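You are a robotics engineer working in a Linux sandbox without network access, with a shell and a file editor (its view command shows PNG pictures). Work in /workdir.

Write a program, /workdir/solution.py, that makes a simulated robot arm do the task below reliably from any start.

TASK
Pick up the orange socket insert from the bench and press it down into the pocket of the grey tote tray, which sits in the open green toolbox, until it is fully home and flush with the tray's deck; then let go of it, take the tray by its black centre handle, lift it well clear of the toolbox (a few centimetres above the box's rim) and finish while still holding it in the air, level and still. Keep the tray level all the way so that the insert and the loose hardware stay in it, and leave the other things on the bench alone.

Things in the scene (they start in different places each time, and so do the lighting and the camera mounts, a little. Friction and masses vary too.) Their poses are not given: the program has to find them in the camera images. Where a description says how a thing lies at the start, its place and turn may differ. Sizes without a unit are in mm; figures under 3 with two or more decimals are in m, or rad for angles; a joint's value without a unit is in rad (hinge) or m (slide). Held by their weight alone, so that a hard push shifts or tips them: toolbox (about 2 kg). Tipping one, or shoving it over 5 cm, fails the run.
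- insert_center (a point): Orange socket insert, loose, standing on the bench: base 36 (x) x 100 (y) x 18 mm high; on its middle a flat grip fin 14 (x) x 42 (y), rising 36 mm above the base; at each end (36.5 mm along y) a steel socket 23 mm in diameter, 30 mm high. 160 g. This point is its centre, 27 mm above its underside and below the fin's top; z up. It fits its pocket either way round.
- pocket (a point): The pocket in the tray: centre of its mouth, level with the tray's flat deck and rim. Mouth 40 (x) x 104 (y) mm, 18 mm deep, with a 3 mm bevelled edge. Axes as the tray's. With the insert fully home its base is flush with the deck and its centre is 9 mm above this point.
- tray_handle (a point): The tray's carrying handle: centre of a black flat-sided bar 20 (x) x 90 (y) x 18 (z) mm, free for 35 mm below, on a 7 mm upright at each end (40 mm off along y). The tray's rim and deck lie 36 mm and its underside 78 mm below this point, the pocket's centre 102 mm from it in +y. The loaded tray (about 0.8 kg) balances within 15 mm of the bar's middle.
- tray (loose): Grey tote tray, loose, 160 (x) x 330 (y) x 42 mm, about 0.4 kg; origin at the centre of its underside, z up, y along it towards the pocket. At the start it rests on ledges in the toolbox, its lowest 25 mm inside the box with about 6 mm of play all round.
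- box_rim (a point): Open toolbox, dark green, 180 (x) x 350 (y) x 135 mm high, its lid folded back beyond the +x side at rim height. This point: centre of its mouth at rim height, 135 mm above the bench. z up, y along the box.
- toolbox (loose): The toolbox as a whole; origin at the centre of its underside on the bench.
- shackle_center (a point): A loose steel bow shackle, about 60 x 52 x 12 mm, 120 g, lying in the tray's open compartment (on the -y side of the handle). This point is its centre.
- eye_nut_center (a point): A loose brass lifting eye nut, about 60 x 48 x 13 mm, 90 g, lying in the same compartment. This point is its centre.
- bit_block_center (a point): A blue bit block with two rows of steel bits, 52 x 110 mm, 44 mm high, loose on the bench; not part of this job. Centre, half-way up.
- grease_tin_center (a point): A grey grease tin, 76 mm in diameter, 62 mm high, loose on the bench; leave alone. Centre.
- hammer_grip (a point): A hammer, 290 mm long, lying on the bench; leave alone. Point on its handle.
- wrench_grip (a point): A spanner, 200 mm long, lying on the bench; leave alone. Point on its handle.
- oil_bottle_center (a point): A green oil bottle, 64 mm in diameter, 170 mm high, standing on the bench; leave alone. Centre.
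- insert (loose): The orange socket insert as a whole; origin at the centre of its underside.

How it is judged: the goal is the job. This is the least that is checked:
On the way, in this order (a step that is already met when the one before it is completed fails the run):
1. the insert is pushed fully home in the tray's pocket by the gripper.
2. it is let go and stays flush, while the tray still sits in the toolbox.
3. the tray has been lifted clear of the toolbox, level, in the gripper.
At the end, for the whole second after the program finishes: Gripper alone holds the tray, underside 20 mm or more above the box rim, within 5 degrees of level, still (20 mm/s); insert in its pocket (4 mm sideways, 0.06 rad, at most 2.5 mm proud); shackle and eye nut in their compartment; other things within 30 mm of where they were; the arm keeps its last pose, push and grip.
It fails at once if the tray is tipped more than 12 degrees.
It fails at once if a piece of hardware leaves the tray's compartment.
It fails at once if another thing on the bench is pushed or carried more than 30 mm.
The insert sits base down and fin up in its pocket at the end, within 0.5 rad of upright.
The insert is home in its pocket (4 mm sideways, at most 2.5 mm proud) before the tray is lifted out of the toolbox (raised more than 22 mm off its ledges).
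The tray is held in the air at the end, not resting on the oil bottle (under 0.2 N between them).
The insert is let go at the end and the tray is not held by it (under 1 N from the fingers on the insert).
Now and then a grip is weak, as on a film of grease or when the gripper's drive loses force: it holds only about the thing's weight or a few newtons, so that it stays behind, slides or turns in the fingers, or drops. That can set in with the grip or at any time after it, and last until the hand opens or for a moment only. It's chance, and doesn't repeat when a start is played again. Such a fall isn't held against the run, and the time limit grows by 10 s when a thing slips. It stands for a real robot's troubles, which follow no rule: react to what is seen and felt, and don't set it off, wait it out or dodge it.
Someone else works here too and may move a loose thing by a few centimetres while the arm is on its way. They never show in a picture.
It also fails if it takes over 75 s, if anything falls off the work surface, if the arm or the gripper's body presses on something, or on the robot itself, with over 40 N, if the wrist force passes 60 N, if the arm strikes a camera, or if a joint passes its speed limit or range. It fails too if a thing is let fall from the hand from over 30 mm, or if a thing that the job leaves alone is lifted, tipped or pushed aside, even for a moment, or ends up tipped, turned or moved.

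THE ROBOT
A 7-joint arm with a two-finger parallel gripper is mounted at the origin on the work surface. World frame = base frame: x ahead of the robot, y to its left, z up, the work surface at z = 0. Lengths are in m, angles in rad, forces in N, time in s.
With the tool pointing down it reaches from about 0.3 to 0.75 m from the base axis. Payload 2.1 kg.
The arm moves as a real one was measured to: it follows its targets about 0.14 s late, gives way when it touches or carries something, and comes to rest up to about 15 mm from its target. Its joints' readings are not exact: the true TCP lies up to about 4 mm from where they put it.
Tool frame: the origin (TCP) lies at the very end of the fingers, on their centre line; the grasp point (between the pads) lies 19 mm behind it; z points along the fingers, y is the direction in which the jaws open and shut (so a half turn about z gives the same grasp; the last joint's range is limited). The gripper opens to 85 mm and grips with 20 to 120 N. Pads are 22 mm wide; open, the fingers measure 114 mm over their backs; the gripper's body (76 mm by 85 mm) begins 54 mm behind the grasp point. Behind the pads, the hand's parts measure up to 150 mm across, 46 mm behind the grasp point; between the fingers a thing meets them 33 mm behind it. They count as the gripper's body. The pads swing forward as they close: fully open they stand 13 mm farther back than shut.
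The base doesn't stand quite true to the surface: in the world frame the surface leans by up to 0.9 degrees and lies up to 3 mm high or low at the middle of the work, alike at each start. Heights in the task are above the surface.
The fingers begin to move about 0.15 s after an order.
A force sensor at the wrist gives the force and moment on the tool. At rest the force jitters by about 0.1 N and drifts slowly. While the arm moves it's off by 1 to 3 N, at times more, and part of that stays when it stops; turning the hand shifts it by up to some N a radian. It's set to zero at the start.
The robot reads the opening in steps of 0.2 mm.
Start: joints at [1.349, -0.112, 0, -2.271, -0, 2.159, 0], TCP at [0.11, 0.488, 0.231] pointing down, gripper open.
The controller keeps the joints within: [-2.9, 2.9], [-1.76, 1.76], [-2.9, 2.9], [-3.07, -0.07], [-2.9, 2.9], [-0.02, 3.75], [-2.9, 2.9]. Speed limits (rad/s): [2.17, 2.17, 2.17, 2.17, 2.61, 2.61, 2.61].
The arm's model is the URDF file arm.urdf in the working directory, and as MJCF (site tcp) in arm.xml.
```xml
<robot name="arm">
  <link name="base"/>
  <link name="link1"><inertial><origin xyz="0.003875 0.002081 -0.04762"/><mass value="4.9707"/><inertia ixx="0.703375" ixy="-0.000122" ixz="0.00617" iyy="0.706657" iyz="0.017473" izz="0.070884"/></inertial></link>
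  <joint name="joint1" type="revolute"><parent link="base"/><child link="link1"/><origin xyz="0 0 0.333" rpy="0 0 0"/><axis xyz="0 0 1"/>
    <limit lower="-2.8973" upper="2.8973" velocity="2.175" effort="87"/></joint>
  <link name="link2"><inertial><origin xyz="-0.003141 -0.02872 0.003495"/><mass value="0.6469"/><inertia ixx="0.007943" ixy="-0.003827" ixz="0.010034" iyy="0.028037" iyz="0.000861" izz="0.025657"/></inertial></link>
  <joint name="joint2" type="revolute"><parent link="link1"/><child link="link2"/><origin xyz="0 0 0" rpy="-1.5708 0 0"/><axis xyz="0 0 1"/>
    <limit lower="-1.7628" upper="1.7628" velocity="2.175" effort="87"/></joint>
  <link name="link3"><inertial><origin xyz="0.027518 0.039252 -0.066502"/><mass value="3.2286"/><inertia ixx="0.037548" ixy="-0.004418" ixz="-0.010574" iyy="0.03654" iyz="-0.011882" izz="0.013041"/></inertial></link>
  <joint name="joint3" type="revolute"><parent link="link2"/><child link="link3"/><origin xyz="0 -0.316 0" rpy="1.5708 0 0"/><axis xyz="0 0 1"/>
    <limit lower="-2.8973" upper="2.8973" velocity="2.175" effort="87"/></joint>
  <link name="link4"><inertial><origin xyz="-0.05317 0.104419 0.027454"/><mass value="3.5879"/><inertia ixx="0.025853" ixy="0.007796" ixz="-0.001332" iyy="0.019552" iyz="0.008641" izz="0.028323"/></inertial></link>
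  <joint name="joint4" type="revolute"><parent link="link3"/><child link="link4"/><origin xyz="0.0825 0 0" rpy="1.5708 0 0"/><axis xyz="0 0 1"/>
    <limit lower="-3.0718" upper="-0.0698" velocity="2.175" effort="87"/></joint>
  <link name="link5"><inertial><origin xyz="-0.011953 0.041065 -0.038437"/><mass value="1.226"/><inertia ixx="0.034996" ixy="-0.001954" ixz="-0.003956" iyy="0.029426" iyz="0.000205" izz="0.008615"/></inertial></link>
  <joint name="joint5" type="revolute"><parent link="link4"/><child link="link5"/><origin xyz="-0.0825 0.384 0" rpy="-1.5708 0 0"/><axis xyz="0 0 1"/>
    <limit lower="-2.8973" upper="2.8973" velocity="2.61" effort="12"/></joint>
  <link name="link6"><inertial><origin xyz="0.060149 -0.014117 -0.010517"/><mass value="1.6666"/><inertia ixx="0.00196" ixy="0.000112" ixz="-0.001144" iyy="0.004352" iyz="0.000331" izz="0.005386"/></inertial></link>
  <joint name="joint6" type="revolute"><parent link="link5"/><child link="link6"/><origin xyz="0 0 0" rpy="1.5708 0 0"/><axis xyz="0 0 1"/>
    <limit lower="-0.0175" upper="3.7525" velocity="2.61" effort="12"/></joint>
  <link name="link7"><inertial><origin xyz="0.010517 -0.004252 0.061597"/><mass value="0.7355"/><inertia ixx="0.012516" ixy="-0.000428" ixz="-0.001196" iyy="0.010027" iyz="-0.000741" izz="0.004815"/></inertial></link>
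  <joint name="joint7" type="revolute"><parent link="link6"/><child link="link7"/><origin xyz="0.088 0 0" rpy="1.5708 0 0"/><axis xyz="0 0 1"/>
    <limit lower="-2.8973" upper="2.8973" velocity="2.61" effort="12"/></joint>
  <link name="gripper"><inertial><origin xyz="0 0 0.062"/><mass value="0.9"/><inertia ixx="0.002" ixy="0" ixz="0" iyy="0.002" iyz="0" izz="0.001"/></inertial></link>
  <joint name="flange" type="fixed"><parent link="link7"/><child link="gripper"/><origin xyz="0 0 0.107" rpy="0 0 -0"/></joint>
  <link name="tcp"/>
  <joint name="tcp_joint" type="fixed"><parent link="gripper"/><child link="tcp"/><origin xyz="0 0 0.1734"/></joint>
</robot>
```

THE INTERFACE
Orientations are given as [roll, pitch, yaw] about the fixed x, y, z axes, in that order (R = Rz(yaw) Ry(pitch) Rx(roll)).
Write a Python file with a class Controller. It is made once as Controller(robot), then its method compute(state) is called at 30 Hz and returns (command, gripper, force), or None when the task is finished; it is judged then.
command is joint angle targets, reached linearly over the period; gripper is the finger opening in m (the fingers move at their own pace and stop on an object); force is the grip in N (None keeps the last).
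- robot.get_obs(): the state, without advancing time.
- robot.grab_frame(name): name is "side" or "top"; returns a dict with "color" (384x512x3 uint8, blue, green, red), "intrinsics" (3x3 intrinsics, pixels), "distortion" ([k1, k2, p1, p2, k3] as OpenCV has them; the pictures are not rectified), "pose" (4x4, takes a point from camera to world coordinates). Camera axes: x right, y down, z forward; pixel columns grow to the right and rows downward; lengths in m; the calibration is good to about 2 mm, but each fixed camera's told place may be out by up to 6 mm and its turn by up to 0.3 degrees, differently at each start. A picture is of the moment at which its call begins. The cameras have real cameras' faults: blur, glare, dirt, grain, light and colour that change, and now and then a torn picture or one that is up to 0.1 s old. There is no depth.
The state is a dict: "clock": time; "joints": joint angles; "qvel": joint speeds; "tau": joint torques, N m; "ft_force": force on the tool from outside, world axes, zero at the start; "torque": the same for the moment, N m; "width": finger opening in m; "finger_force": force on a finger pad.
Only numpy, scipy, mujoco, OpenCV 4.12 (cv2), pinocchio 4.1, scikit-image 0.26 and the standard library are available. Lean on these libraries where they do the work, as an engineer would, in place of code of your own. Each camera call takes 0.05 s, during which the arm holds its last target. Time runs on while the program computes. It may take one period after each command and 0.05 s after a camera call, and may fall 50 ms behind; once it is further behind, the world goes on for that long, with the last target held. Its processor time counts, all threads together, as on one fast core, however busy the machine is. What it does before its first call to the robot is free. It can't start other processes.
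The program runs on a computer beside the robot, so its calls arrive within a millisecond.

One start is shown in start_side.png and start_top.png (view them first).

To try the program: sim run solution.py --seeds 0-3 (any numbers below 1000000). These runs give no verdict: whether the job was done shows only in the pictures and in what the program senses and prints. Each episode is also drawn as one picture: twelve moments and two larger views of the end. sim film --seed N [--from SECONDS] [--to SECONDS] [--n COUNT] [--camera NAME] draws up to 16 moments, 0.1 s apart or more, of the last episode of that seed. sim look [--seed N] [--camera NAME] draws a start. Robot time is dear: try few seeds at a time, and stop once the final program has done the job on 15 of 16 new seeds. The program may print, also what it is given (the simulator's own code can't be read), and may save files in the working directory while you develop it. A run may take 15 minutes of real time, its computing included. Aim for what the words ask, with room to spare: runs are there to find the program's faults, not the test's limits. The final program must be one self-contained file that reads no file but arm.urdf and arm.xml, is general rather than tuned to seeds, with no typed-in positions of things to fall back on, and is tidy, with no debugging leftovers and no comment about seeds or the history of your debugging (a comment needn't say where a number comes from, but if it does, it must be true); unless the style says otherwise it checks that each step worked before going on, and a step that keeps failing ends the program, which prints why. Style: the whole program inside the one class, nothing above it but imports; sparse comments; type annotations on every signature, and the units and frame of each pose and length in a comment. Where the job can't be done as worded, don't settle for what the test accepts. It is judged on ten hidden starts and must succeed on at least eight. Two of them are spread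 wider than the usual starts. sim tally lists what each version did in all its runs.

View /workdir/start_side.png

View /workdir/start_top.png

```bash
cd /workdir; ls -la; cat arm.xml; sim --help; nproc; python -V
```

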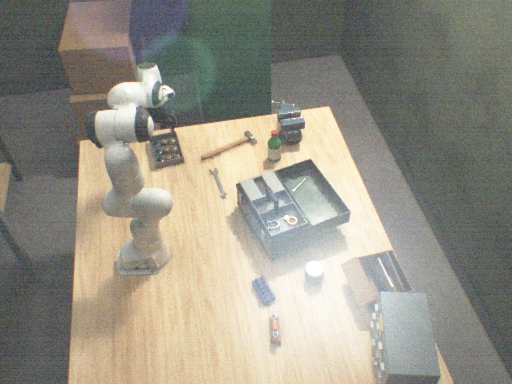

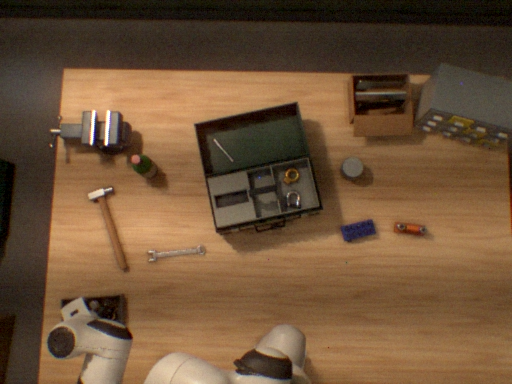

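```text
total 672
drwxr-xr-x  3 agent agent   4096 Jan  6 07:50 .
drwxr-xr-x 23 root  root    4096 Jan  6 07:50 ..
-rw-r--r--  1 agent agent   3563 Jan  1  1970 arm.urdf
-rw-r--r--  1 agent agent   2528 Jan  1  1970 arm.xml
drwxr-xr-x  2 agent agent   4096 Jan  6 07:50 pics
-rw-r--r--  1 agent agent 357255 Jan  1  1970 start_side.png
-rw-r--r--  1 agent agent 304652 Jan  1  1970 start_top.png
<mujoco model="arm">
  <compiler angle="radian" eulerseq="XYZ"/>
  <worldbody>
    <body name="link1" pos="0 0 0.333" euler="0 0 0">
      <joint name="joint1" axis="0 0 1" range="-2.8973 2.8973" armature="0.258"/>
      <inertial pos="0.003875 0.002081 -0.04762" mass="4.9707" fullinertia="0.703375 0.706657 0.070884 -0.000122 0.00617 0.017473"/>
      <body name="link2" pos="0 0 0" euler="-1.5708 0 0">
        <joint name="joint2" axis="0 0 1" range="-1.7628 1.7628" armature="0.307"/>
        <inertial pos="-0.003141 -0.02872 0.003495" mass="0.6469" fullinertia="0.007943 0.028037 0.025657 -0.003827 0.010034 0.000861"/>
        <body name="link3" pos="0 -0.316 0" euler="1.5708 0 0">
          <joint name="joint3" axis="0 0 1" range="-2.8973 2.8973" armature="0.185"/>
          <inertial pos="0.027518 0.039252 -0.066502" mass="3.2286" fullinertia="0.037548 0.03654 0.013041 -0.004418 -0.010574 -0.011882"/>
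          <body name="link4" pos="0.0825 0 0" euler="1.5708 0 0">
            <joint name="joint4" axis="0 0 1" range="-3.0718 -0.0698" armature="0.19"/>
            <inertial pos="-0.05317 0.104419 0.027454" mass="3.5879" fullinertia="0.025853 0.019552 0.028323 0.007796 -0.001332 0.008641"/>
            <body name="link5" pos="-0.0825 0.384 0" euler="-1.5708 0 0">
              <joint name="joint5" axis="0 0 1" range="-2.8973 2.8973" armature="0.03"/>
              <inertial pos="-0.011953 0.041065 -0.038437" mass="1.226" fullinertia="0.034996 0.029426 0.008615 -0.001954 -0.003956 0.000205"/>
              <body name="link6" pos="0 0 0" euler="1.5708 0 0">
                <joint name="joint6" axis="0 0 1" range="-0.0175 3.7525" armature="0.056"/>
                <inertial pos="0.060149 -0.014117 -0.010517" mass="1.6666" fullinertia="0.00196 0.004352 0.005386 0.000112 -0.001144 0.000331"/>
                <body name="link7" pos="0.088 0 0" euler="1.5708 0 0">
                  <joint name="joint7" axis="0 0 1" range="-2.8973 2.8973" armature="0.037"/>
                  <inertial pos="0.010517 -0.004252 0.061597" mass="0.7355" fullinertia="0.012516 0.010027 0.004815 -0.000428 -0.001196 -0.000741"/>
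                  <body name="gripper" pos="0 0 0.107" euler="0 0 -0">
                    <inertial pos="0 0 0.062" mass="0.9" diaginertia="0.002 0.002 0.001"/>
                    <site name="tcp" pos="0 0 0.1734"/>
                  </body>
                </body>
              </body>
            </body>
          </body>
        </body>
      </body>
    </body>
  </worldbody>
</mujoco>usage: sim [-h] {run,look,film,tally} ...

positional arguments:
  {run,look,film,tally}

options:
  -h, --help            show this help message and exit
4
Python 3.13.15
```

```bash
cd /workdir; sim run --help; sim look --help; sim film --help; sim tally --help; ls pics; python -c "
import cv2
for n,b in (('top',(180,90,440,260)),('side',(200,140,380,360))):
    im=cv2.imread(f'start_{n}.png')[b[1]:b[3],b[0]:b[2]]
    cv2.imwrite(f'/tmp/z_{n}.png',cv2.resize(im,None,fx=5,fy=5,interpolation=cv2.INTER_CUBIC))
"
```

View /tmp/z_top.png

View /tmp/z_side.png

```text
usage: sim run [-h] [--seeds SEEDS] [--film] program

positional arguments:
  program

options:
  -h, --help     show this help message and exit
  --seeds SEEDS
  --film
usage: sim look [-h] [--seed SEED] [--camera CAMERA]

options:
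  -h, --help       show this help message and exit
  --seed SEED
  --camera CAMERA
usage: sim film [-h] [--seed SEED] [--from START] [--to STOP] [--n N]
                [--camera CAMERA]

options:
  -h, --help       show this help message and exit
  --seed SEED
  --from START
  --to STOP
  --n N
  --camera CAMERA
usage: sim tally [-h] [program]

positional arguments:
  program

options:
  -h, --help  show this help message and exit
```

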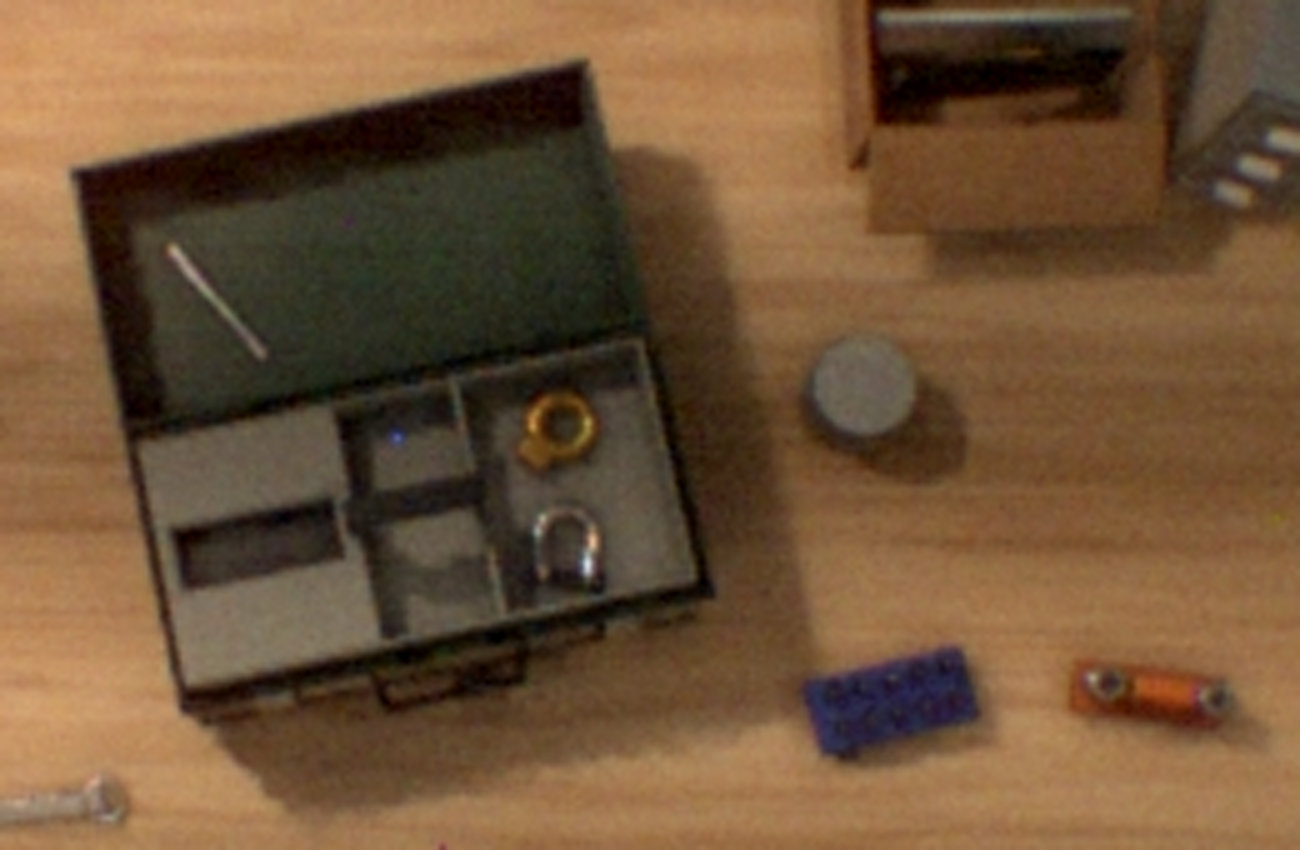

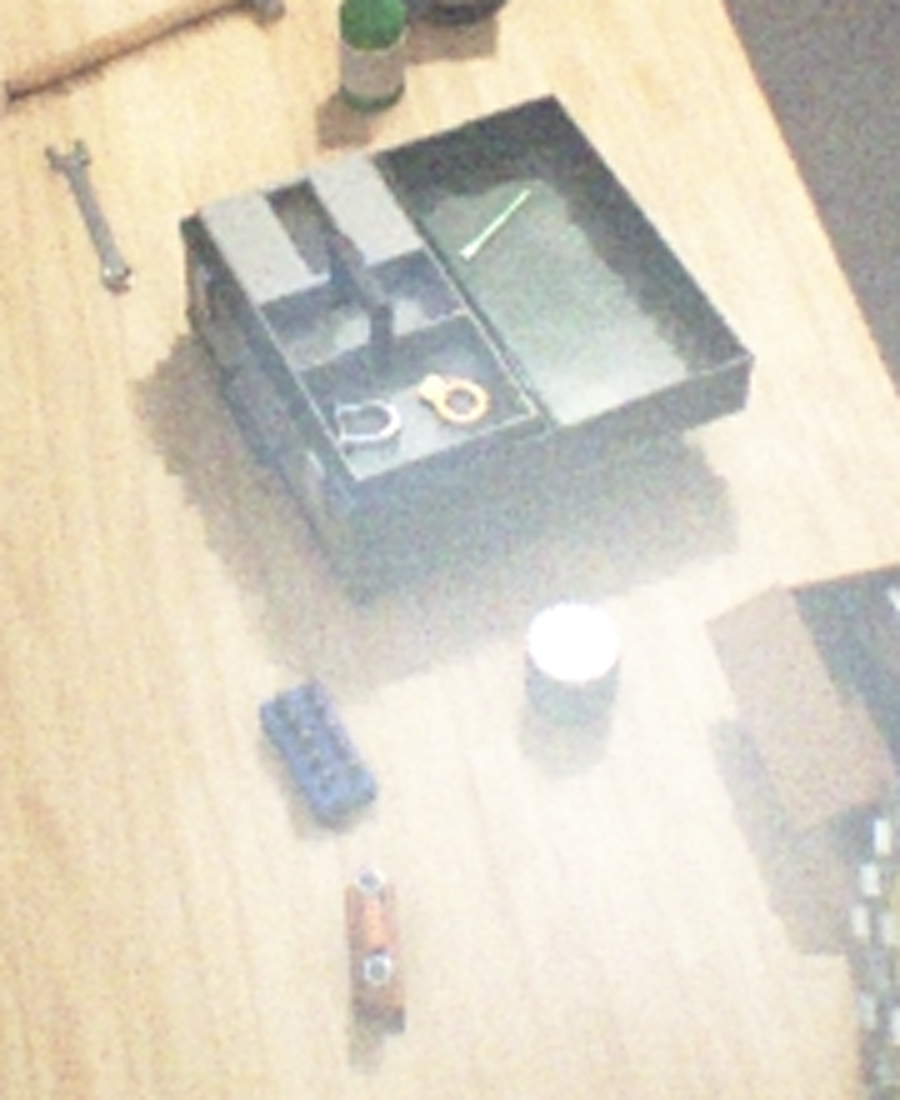

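```bash
cd /workdir; time sim look --seed 1; sim look --seed 2 --camera top; ls -la pics; sim tally
```

```text
picture: /workdir/pics/look_1.png
picture: /workdir/pics/look_2.png
total 516
drwxr-xr-x 2 agent agent   4096 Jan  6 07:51 .
drwxr-xr-x 3 agent agent   4096 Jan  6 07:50 ..
-rw-r--r-- 1 agent agent 220550 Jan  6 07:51 look_1.png
-rw-r--r-- 1 agent agent 296662 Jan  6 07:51 look_2.png
no runs yet

real	0m2.441s
user	0m0.026s
sys	0m0.004s
```

```bash
cd /workdir; mkdir -p looks; for s in $(seq 0 23); do for c in top side; do sim look --seed $s --camera $c >/dev/null; cp pics/look_$s.png looks/${c}_$s.png; done; done; python -c "
import cv2,numpy as np
for c in ('top','side'):
  ims=[cv2.imread(f'looks/{c}_{s}.png') for s in range(24)]
  print(ims[0].shape)
  for k in range(2):
    cv2.imwrite(f'/tmp/m_{c}{k}.png',np.vstack([np.hstack(ims[12*k+4*i:12*k+4*i+4]) for i in range(3)]))
"
```

View /tmp/m_top0.png

View /tmp/m_top1.png

View /tmp/m_side0.png

```text
cp: cannot stat 'pics/look_0.png': No such file or directory
cp: cannot stat 'pics/look_0.png': No such file or directory
[ WARN:0@0.007] global loadsave.cpp:275 findDecoder imread_('looks/top_0.png'): can't open/read file: check file path/integrity
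Traceback (most recent call last):
  File "<string>", line 5, in <module>
    print(ims[0].shape)
          ^^^^^^^^^^^^
AttributeError: 'NoneType' object has no attribute 'shape'
```

```text
The path /tmp/m_top0.png does not exist. Please provide a valid path.
```

```text
The path /tmp/m_top1.png does not exist. Please provide a valid path.
```

```text
The path /tmp/m_side0.png does not exist. Please provide a valid path.
```

```bash
cd /workdir; sim look --seed 0 --camera top; ls pics; for c in top side; do sim look --seed 24 --camera $c; cp pics/look_24.png looks/${c}_24.png; done;  python -c "
import cv2,numpy as np
for c in ('top','side'):
  ims=[cv2.imread(f'looks/{c}_{s}.png') for s in range(1,25)]
  print(ims[0].shape)
  for k in range(2):
    cv2.imwrite(f'/tmp/m_{c}{k}.png',np.vstack([np.hstack(ims[12*k+4*i:12*k+4*i+4]) for i in range(3)]))
"
```

View /tmp/m_top0.png

View /tmp/m_top1.png

View /tmp/m_side0.png

```text
picture: /workdir/pics/look_51.png
look_1.png
look_10.png
look_11.png
look_12.png
look_13.png
look_14.png
look_15.png
look_16.png
look_17.png
look_18.png
look_19.png
look_2.png
look_20.png
look_21.png
look_22.png
look_23.png
look_24.png
look_25.png
look_26.png
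look_27.png
look_28.png
look_29.png
look_3.png
look_30.png
look_31.png
look_32.png
look_33.png
look_34.png
look_35.png
look_36.png
look_37.png
look_38.png
look_39.png
look_4.png
look_40.png
look_41.png
look_42.png
look_43.png
look_44.png
look_45.png
look_46.png
look_47.png
look_48.png
look_49.png
look_5.png
look_50.png
look_51.png
look_6.png
look_7.png
look_8.png
look_9.png
picture: /workdir/pics/look_52.png
picture: /workdir/pics/look_53.png
(384, 512, 3)
(384, 512, 3)
```

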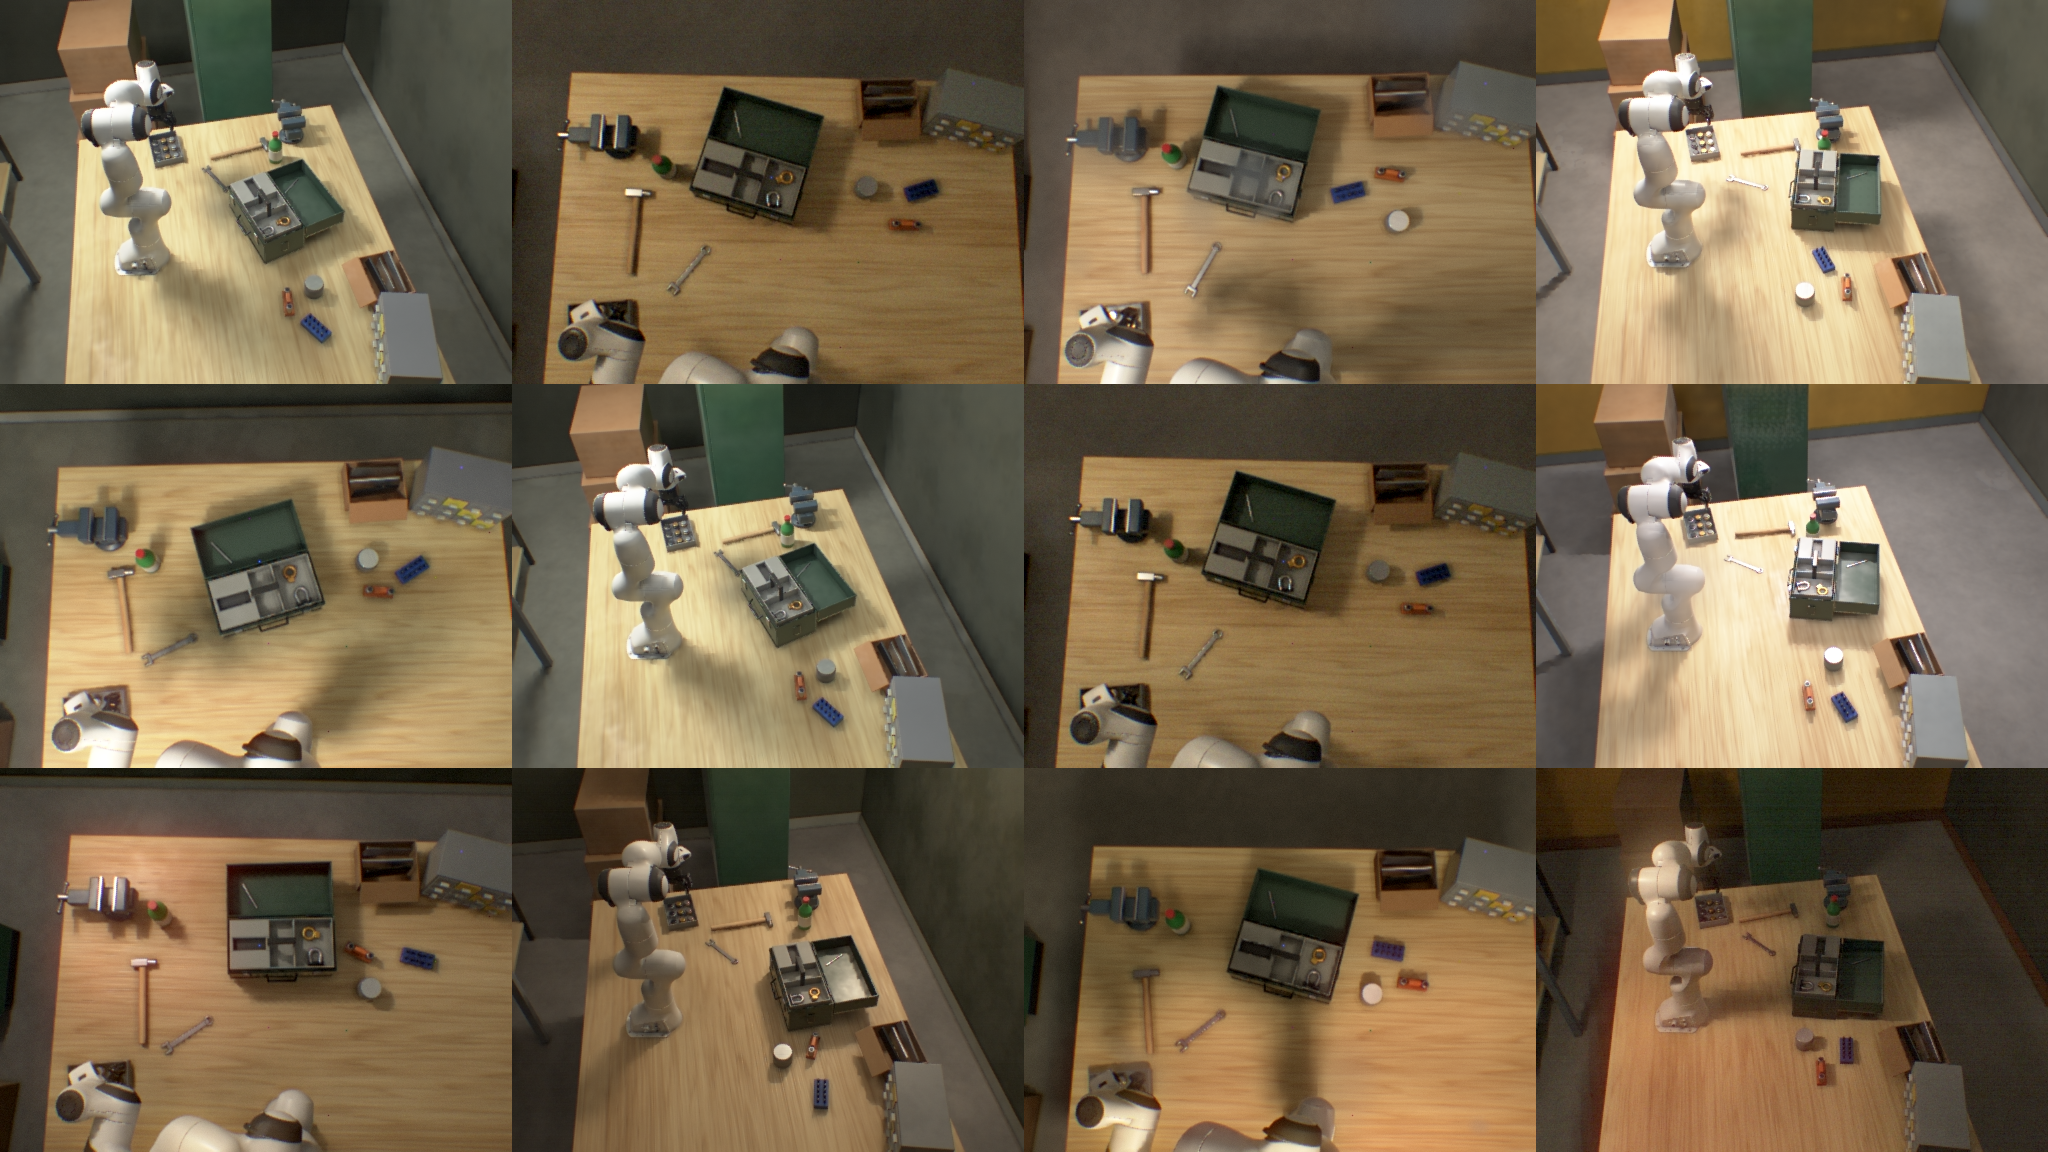

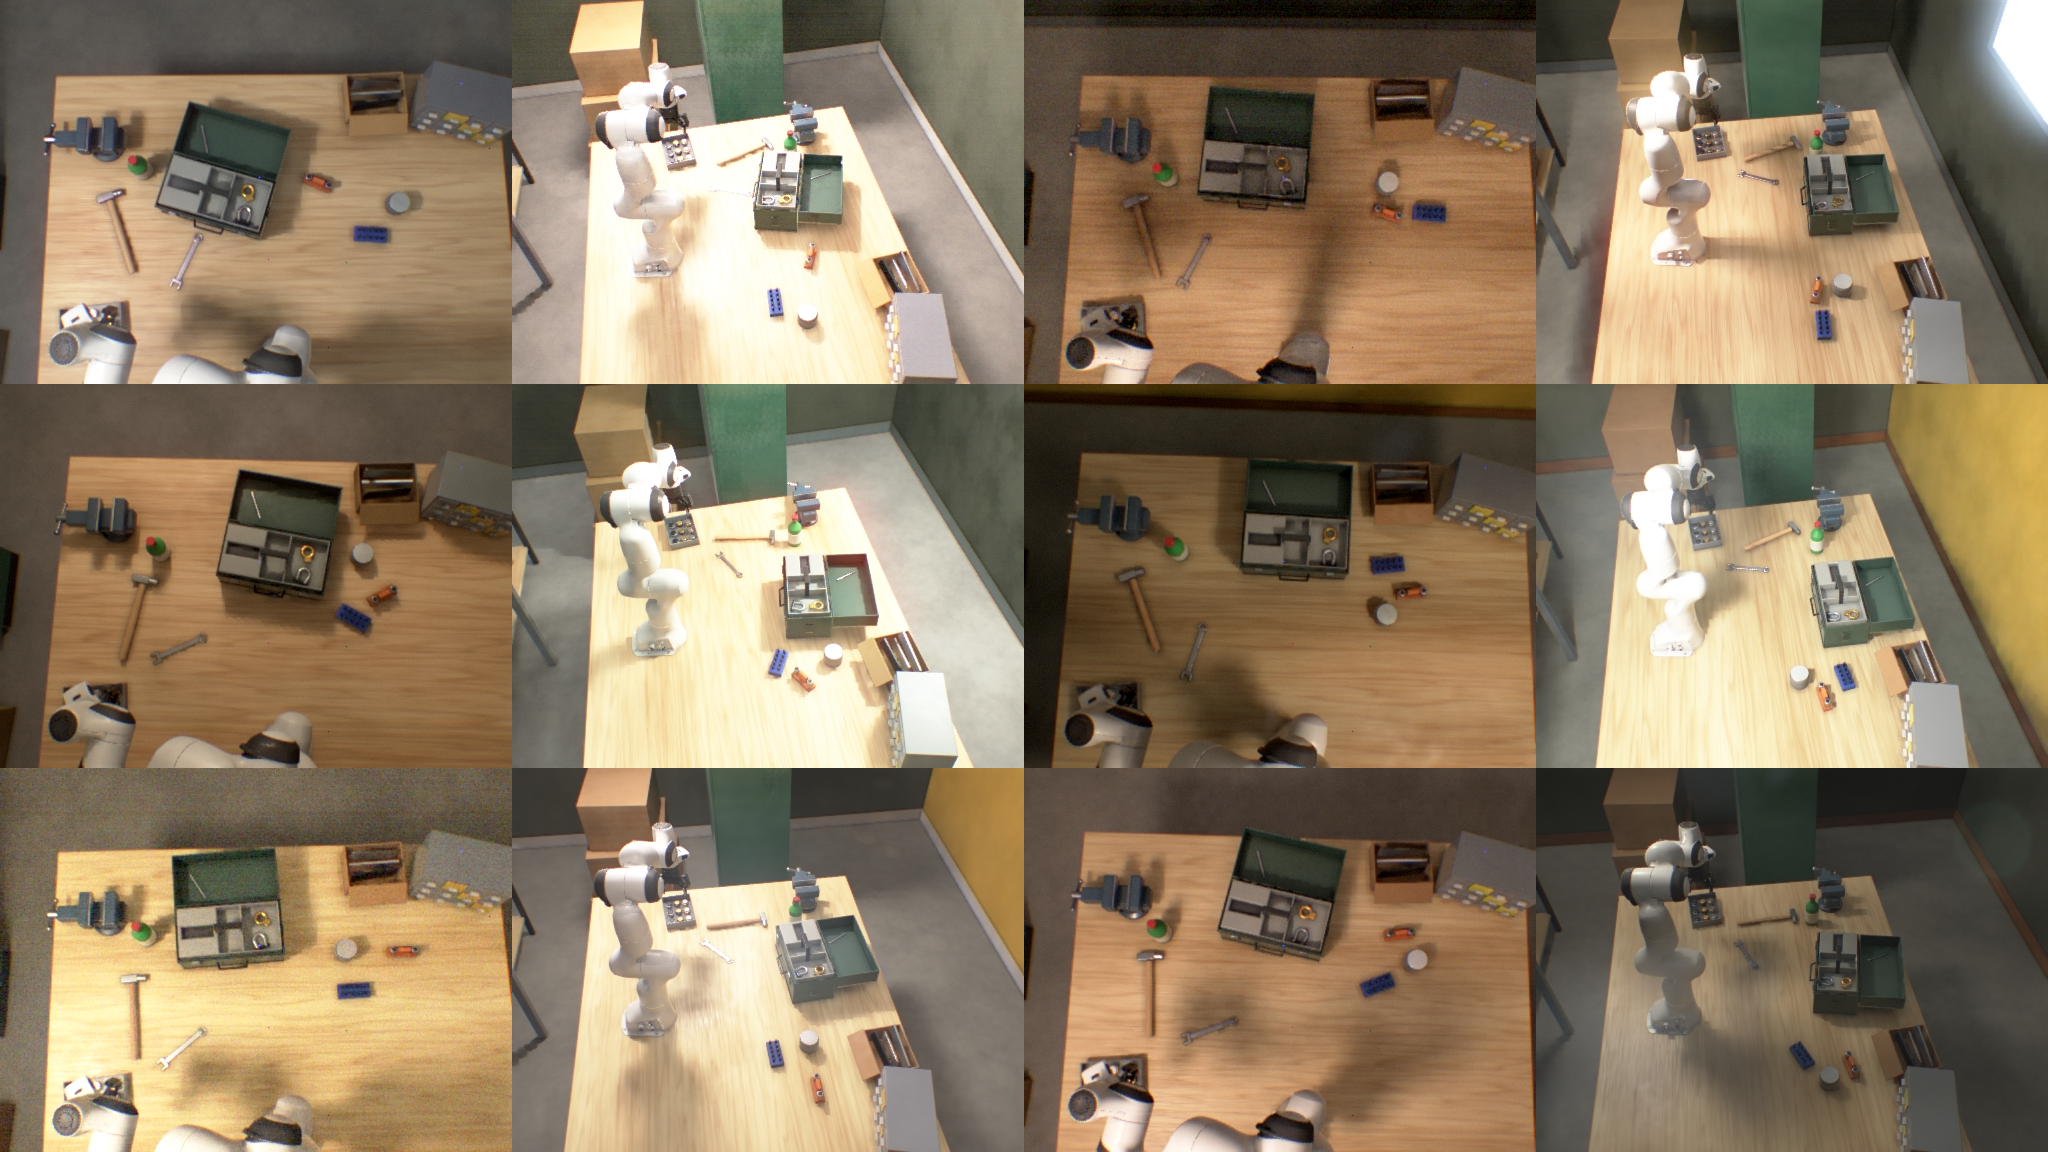

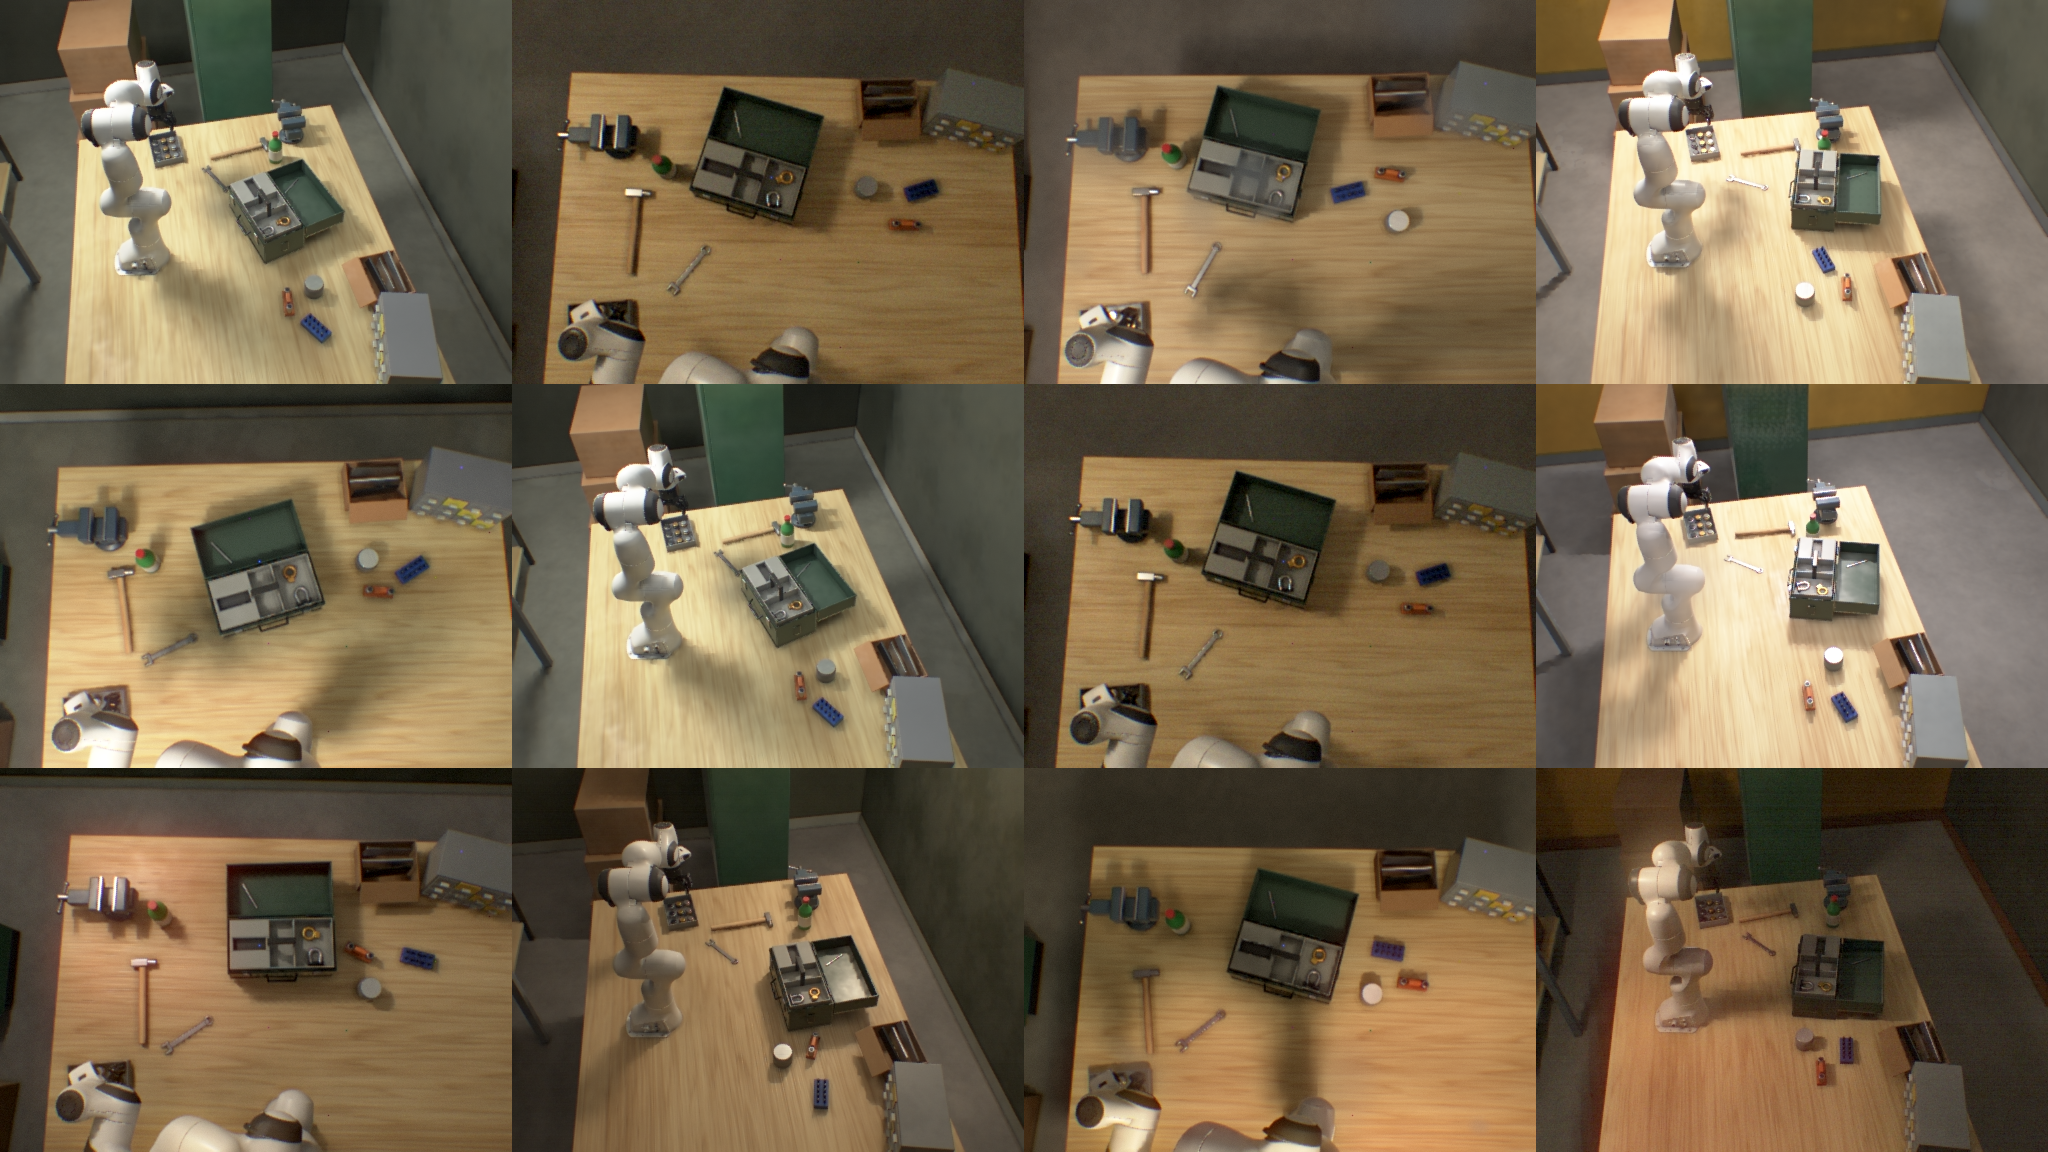

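```bash
cd /workdir; rm -rf looks; mkdir -p data dev; cat > dev/grab.py <<'E'
import pickle,glob,time
class Controller:
    def __init__(s,robot): s.r=robot
    def compute(s,st):
        d={'top':[s.r.grab_frame('top') for _ in range(6)],'side':[s.r.grab_frame('side') for _ in range(6)],'st':st}
        import hashlib
        h=hashlib.md5(d['top'][0]['pose'].tobytes()).hexdigest()[:6]
        pickle.dump(d,open(f'data/g_{h}.pkl','wb'))
        print(h)
        return None
E
time sim run dev/grab.py --seeds 0-15; ls data; python -c "
import pickle,glob,numpy as np
np.set_printoptions(precision=4,suppress=True)
for f in glob.glob('data/*.pkl')[:3]:
  d=pickle.load(open(f,'rb'))
  for c in ('top','side'):
    print({k:v for k,v in d[c][0].items() if k!='color'})
print(d['st'])
"
```

```text
seed 0: ran (1.9 s)
  peaks (forces smoothed over 0.04 s; joint_speed as a share of its limit): {'wrist_N': 0.03, 'joint_speed': 0.0}
  printed:
    53a06f
seed 1: ran (1.9 s)
  peaks (forces smoothed over 0.04 s; joint_speed as a share of its limit): {'wrist_N': 0.03, 'joint_speed': 0.0}
  printed:
    cda8c1
seed 2: ran (1.9 s)
  peaks (forces smoothed over 0.04 s; joint_speed as a share of its limit): {'wrist_N': 0.03, 'joint_speed': 0.0}
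  printed:
    2d3edb
seed 3: ran (1.9 s)
  peaks (forces smoothed over 0.04 s; joint_speed as a share of its limit): {'wrist_N': 0.03, 'joint_speed': 0.0}
  printed:
    bbf382
seed 4: ran (1.9 s)
  peaks (forces smoothed over 0.04 s; joint_speed as a share of its limit): {'wrist_N': 0.03, 'joint_speed': 0.0}
  printed:
    438618
seed 5: ran (1.9 s)
  peaks (forces smoothed over 0.04 s; joint_speed as a share of its limit): {'wrist_N': 0.03, 'joint_speed': 0.0}
  printed:
    a4cf44
seed 6: ran (1.9 s)
  peaks (forces smoothed over 0.04 s; joint_speed as a share of its limit): {'wrist_N': 0.03, 'joint_speed': 0.0}
  printed:
    fc391f
seed 7: ran (1.9 s)
  peaks (forces smoothed over 0.04 s; joint_speed as a share of its limit): {'wrist_N': 0.03, 'joint_speed': 0.0}
  printed:
    245311
seed 8: ran (1.9 s)
  peaks (forces smoothed over 0.04 s; joint_speed as a share of its limit): {'wrist_N': 0.03, 'joint_speed': 0.0}
  printed:
    63cd7c
seed 9: ran (1.9 s)
  peaks (forces smoothed over 0.04 s; joint_speed as a share of its limit): {'wrist_N': 0.03, 'joint_speed': 0.0}
  printed:
    75f1c5
seed 10: ran (1.9 s)
  peaks (forces smoothed over 0.04 s; joint_speed as a share of its limit): {'wrist_N': 0.03, 'joint_speed': 0.0}
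  printed:
    6a28b1
seed 11: ran (1.9 s)
  peaks (forces smoothed over 0.04 s; joint_speed as a share of its limit): {'wrist_N': 0.03, 'joint_speed': 0.0}
  printed:
    90d7d4
seed 12: ran (1.9 s)
  peaks (forces smoothed over 0.04 s; joint_speed as a share of its limit): {'wrist_N': 0.03, 'joint_speed': 0.0}
  printed:
    7bd430
seed 13: ran (1.9 s)
  peaks (forces smoothed over 0.04 s; joint_speed as a share of its limit): {'wrist_N': 0.03, 'joint_speed': 0.0}
  printed:
    ce686e
seed 14: ran (1.9 s)
  peaks (forces smoothed over 0.04 s; joint_speed as a share of its limit): {'wrist_N': 0.03, 'joint_speed': 0.0}
  printed:
    f85e3f
seed 15: ran (1.9 s)
  peaks (forces smoothed over 0.04 s; joint_speed as a share of its limit): {'wrist_N': 0.03, 'joint_speed': 0.0}
  printed:
    b63010
16 run
g_245311.pkl
g_2d3edb.pkl
g_438618.pkl
g_53a06f.pkl
g_63cd7c.pkl
g_6a28b1.pkl
g_75f1c5.pkl
g_7bd430.pkl
g_90d7d4.pkl
g_a4cf44.pkl
g_b63010.pkl
g_bbf382.pkl
g_cda8c1.pkl
g_ce686e.pkl
g_f85e3f.pkl
g_fc391f.pkl
{'intrinsics': array([[487.04,   0.  , 267.66],
       [  0.  , 487.04, 199.82],
       [  0.  ,   0.  ,   1.  ]]), 'distortion': array([-0.0148,  0.    ,  0.    ,  0.    ,  0.    ]), 'pose': array([[ 0.0229, -0.9891,  0.1452,  0.2786],
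       [-0.9996, -0.0247, -0.0108,  0.0466],
       [ 0.0143, -0.1449, -0.9893,  1.674 ],
       [ 0.    ,  0.    ,  0.    ,  1.    ]])}
{'intrinsics': array([[529.76,   0.  , 269.66],
       [  0.  , 529.76, 205.58],
       [  0.  ,   0.  ,   1.  ]]), 'distortion': array([0.0486, 0.    , 0.    , 0.    , 0.    ]), 'pose': array([[ 0.9854, -0.1335,  0.1058,  0.2746],
       [-0.1701, -0.7349,  0.6565, -1.3917],
       [-0.0099, -0.6649, -0.7469,  1.7757],
       [ 0.    ,  0.    ,  0.    ,  1.    ]])}
{'intrinsics': array([[487.04,   0.  , 267.66],
       [  0.  , 487.04, 199.82],
       [  0.  ,   0.  ,   1.  ]]), 'distortion': array([-0.0148,  0.    ,  0.    ,  0.    ,  0.    ]), 'pose': array([[ 0.0126, -0.9892,  0.1457,  0.2837],
       [-0.9999, -0.0119,  0.0057,  0.024 ],
       [-0.0039, -0.1458, -0.9893,  1.6713],
       [ 0.    ,  0.    ,  0.    ,  1.    ]])}
{'intrinsics': array([[529.76,   0.  , 269.66],
       [  0.  , 529.76, 205.58],
       [  0.  ,   0.  ,   1.  ]]), 'distortion': array([0.0486, 0.    , 0.    , 0.    , 0.    ]), 'pose': array([[ 0.9887, -0.1008,  0.1107,  0.26  ],
       [-0.149 , -0.7343,  0.6622, -1.3925],
       [ 0.0145, -0.6713, -0.7411,  1.7504],
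       [ 0.    ,  0.    ,  0.    ,  1.    ]])}
{'intrinsics': array([[487.04,   0.  , 267.66],
       [  0.  , 487.04, 199.82],
       [  0.  ,   0.  ,   1.  ]]), 'distortion': array([-0.0148,  0.    ,  0.    ,  0.    ,  0.    ]), 'pose': array([[-0.0073, -0.9875,  0.1572,  0.264 ],
       [-0.9999,  0.0083,  0.0057,  0.0277],
       [-0.007 , -0.1571, -0.9876,  1.657 ],
       [ 0.    ,  0.    ,  0.    ,  1.    ]])}
{'intrinsics': array([[529.76,   0.  , 269.66],
       [  0.  , 529.76, 205.58],
       [  0.  ,   0.  ,   1.  ]]), 'distortion': array([0.0486, 0.    , 0.    , 0.    , 0.    ]), 'pose': array([[ 0.9852, -0.1289,  0.1129,  0.2597],
       [-0.1713, -0.7299,  0.6618, -1.393 ],
       [-0.0029, -0.6713, -0.7412,  1.7372],
       [ 0.    ,  0.    ,  0.    ,  1.    ]])}
{'clock': 0.0, 'joints': array([ 1.349 , -0.1119,  0.    , -2.2718, -0.    ,  2.1591,  0.    ]), 'qvel': array([-0.0008, -0.0006, -0.0006, -0.0001,  0.0006,  0.0007,  0.0002]), 'tau': array([ -0.2193, -26.2777,  -0.3553,  22.5869,   0.5757,   2.5028,
        -0.0602]), 'ft_force': array([0., 0., 0.]), 'torque': array([-0.0034, -0.0022, -0.0051]), 'finger_force': 0.0, 'width': 0.085456}

real	0m26.675s
user	0m0.021s
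sys	0m0.008s
```

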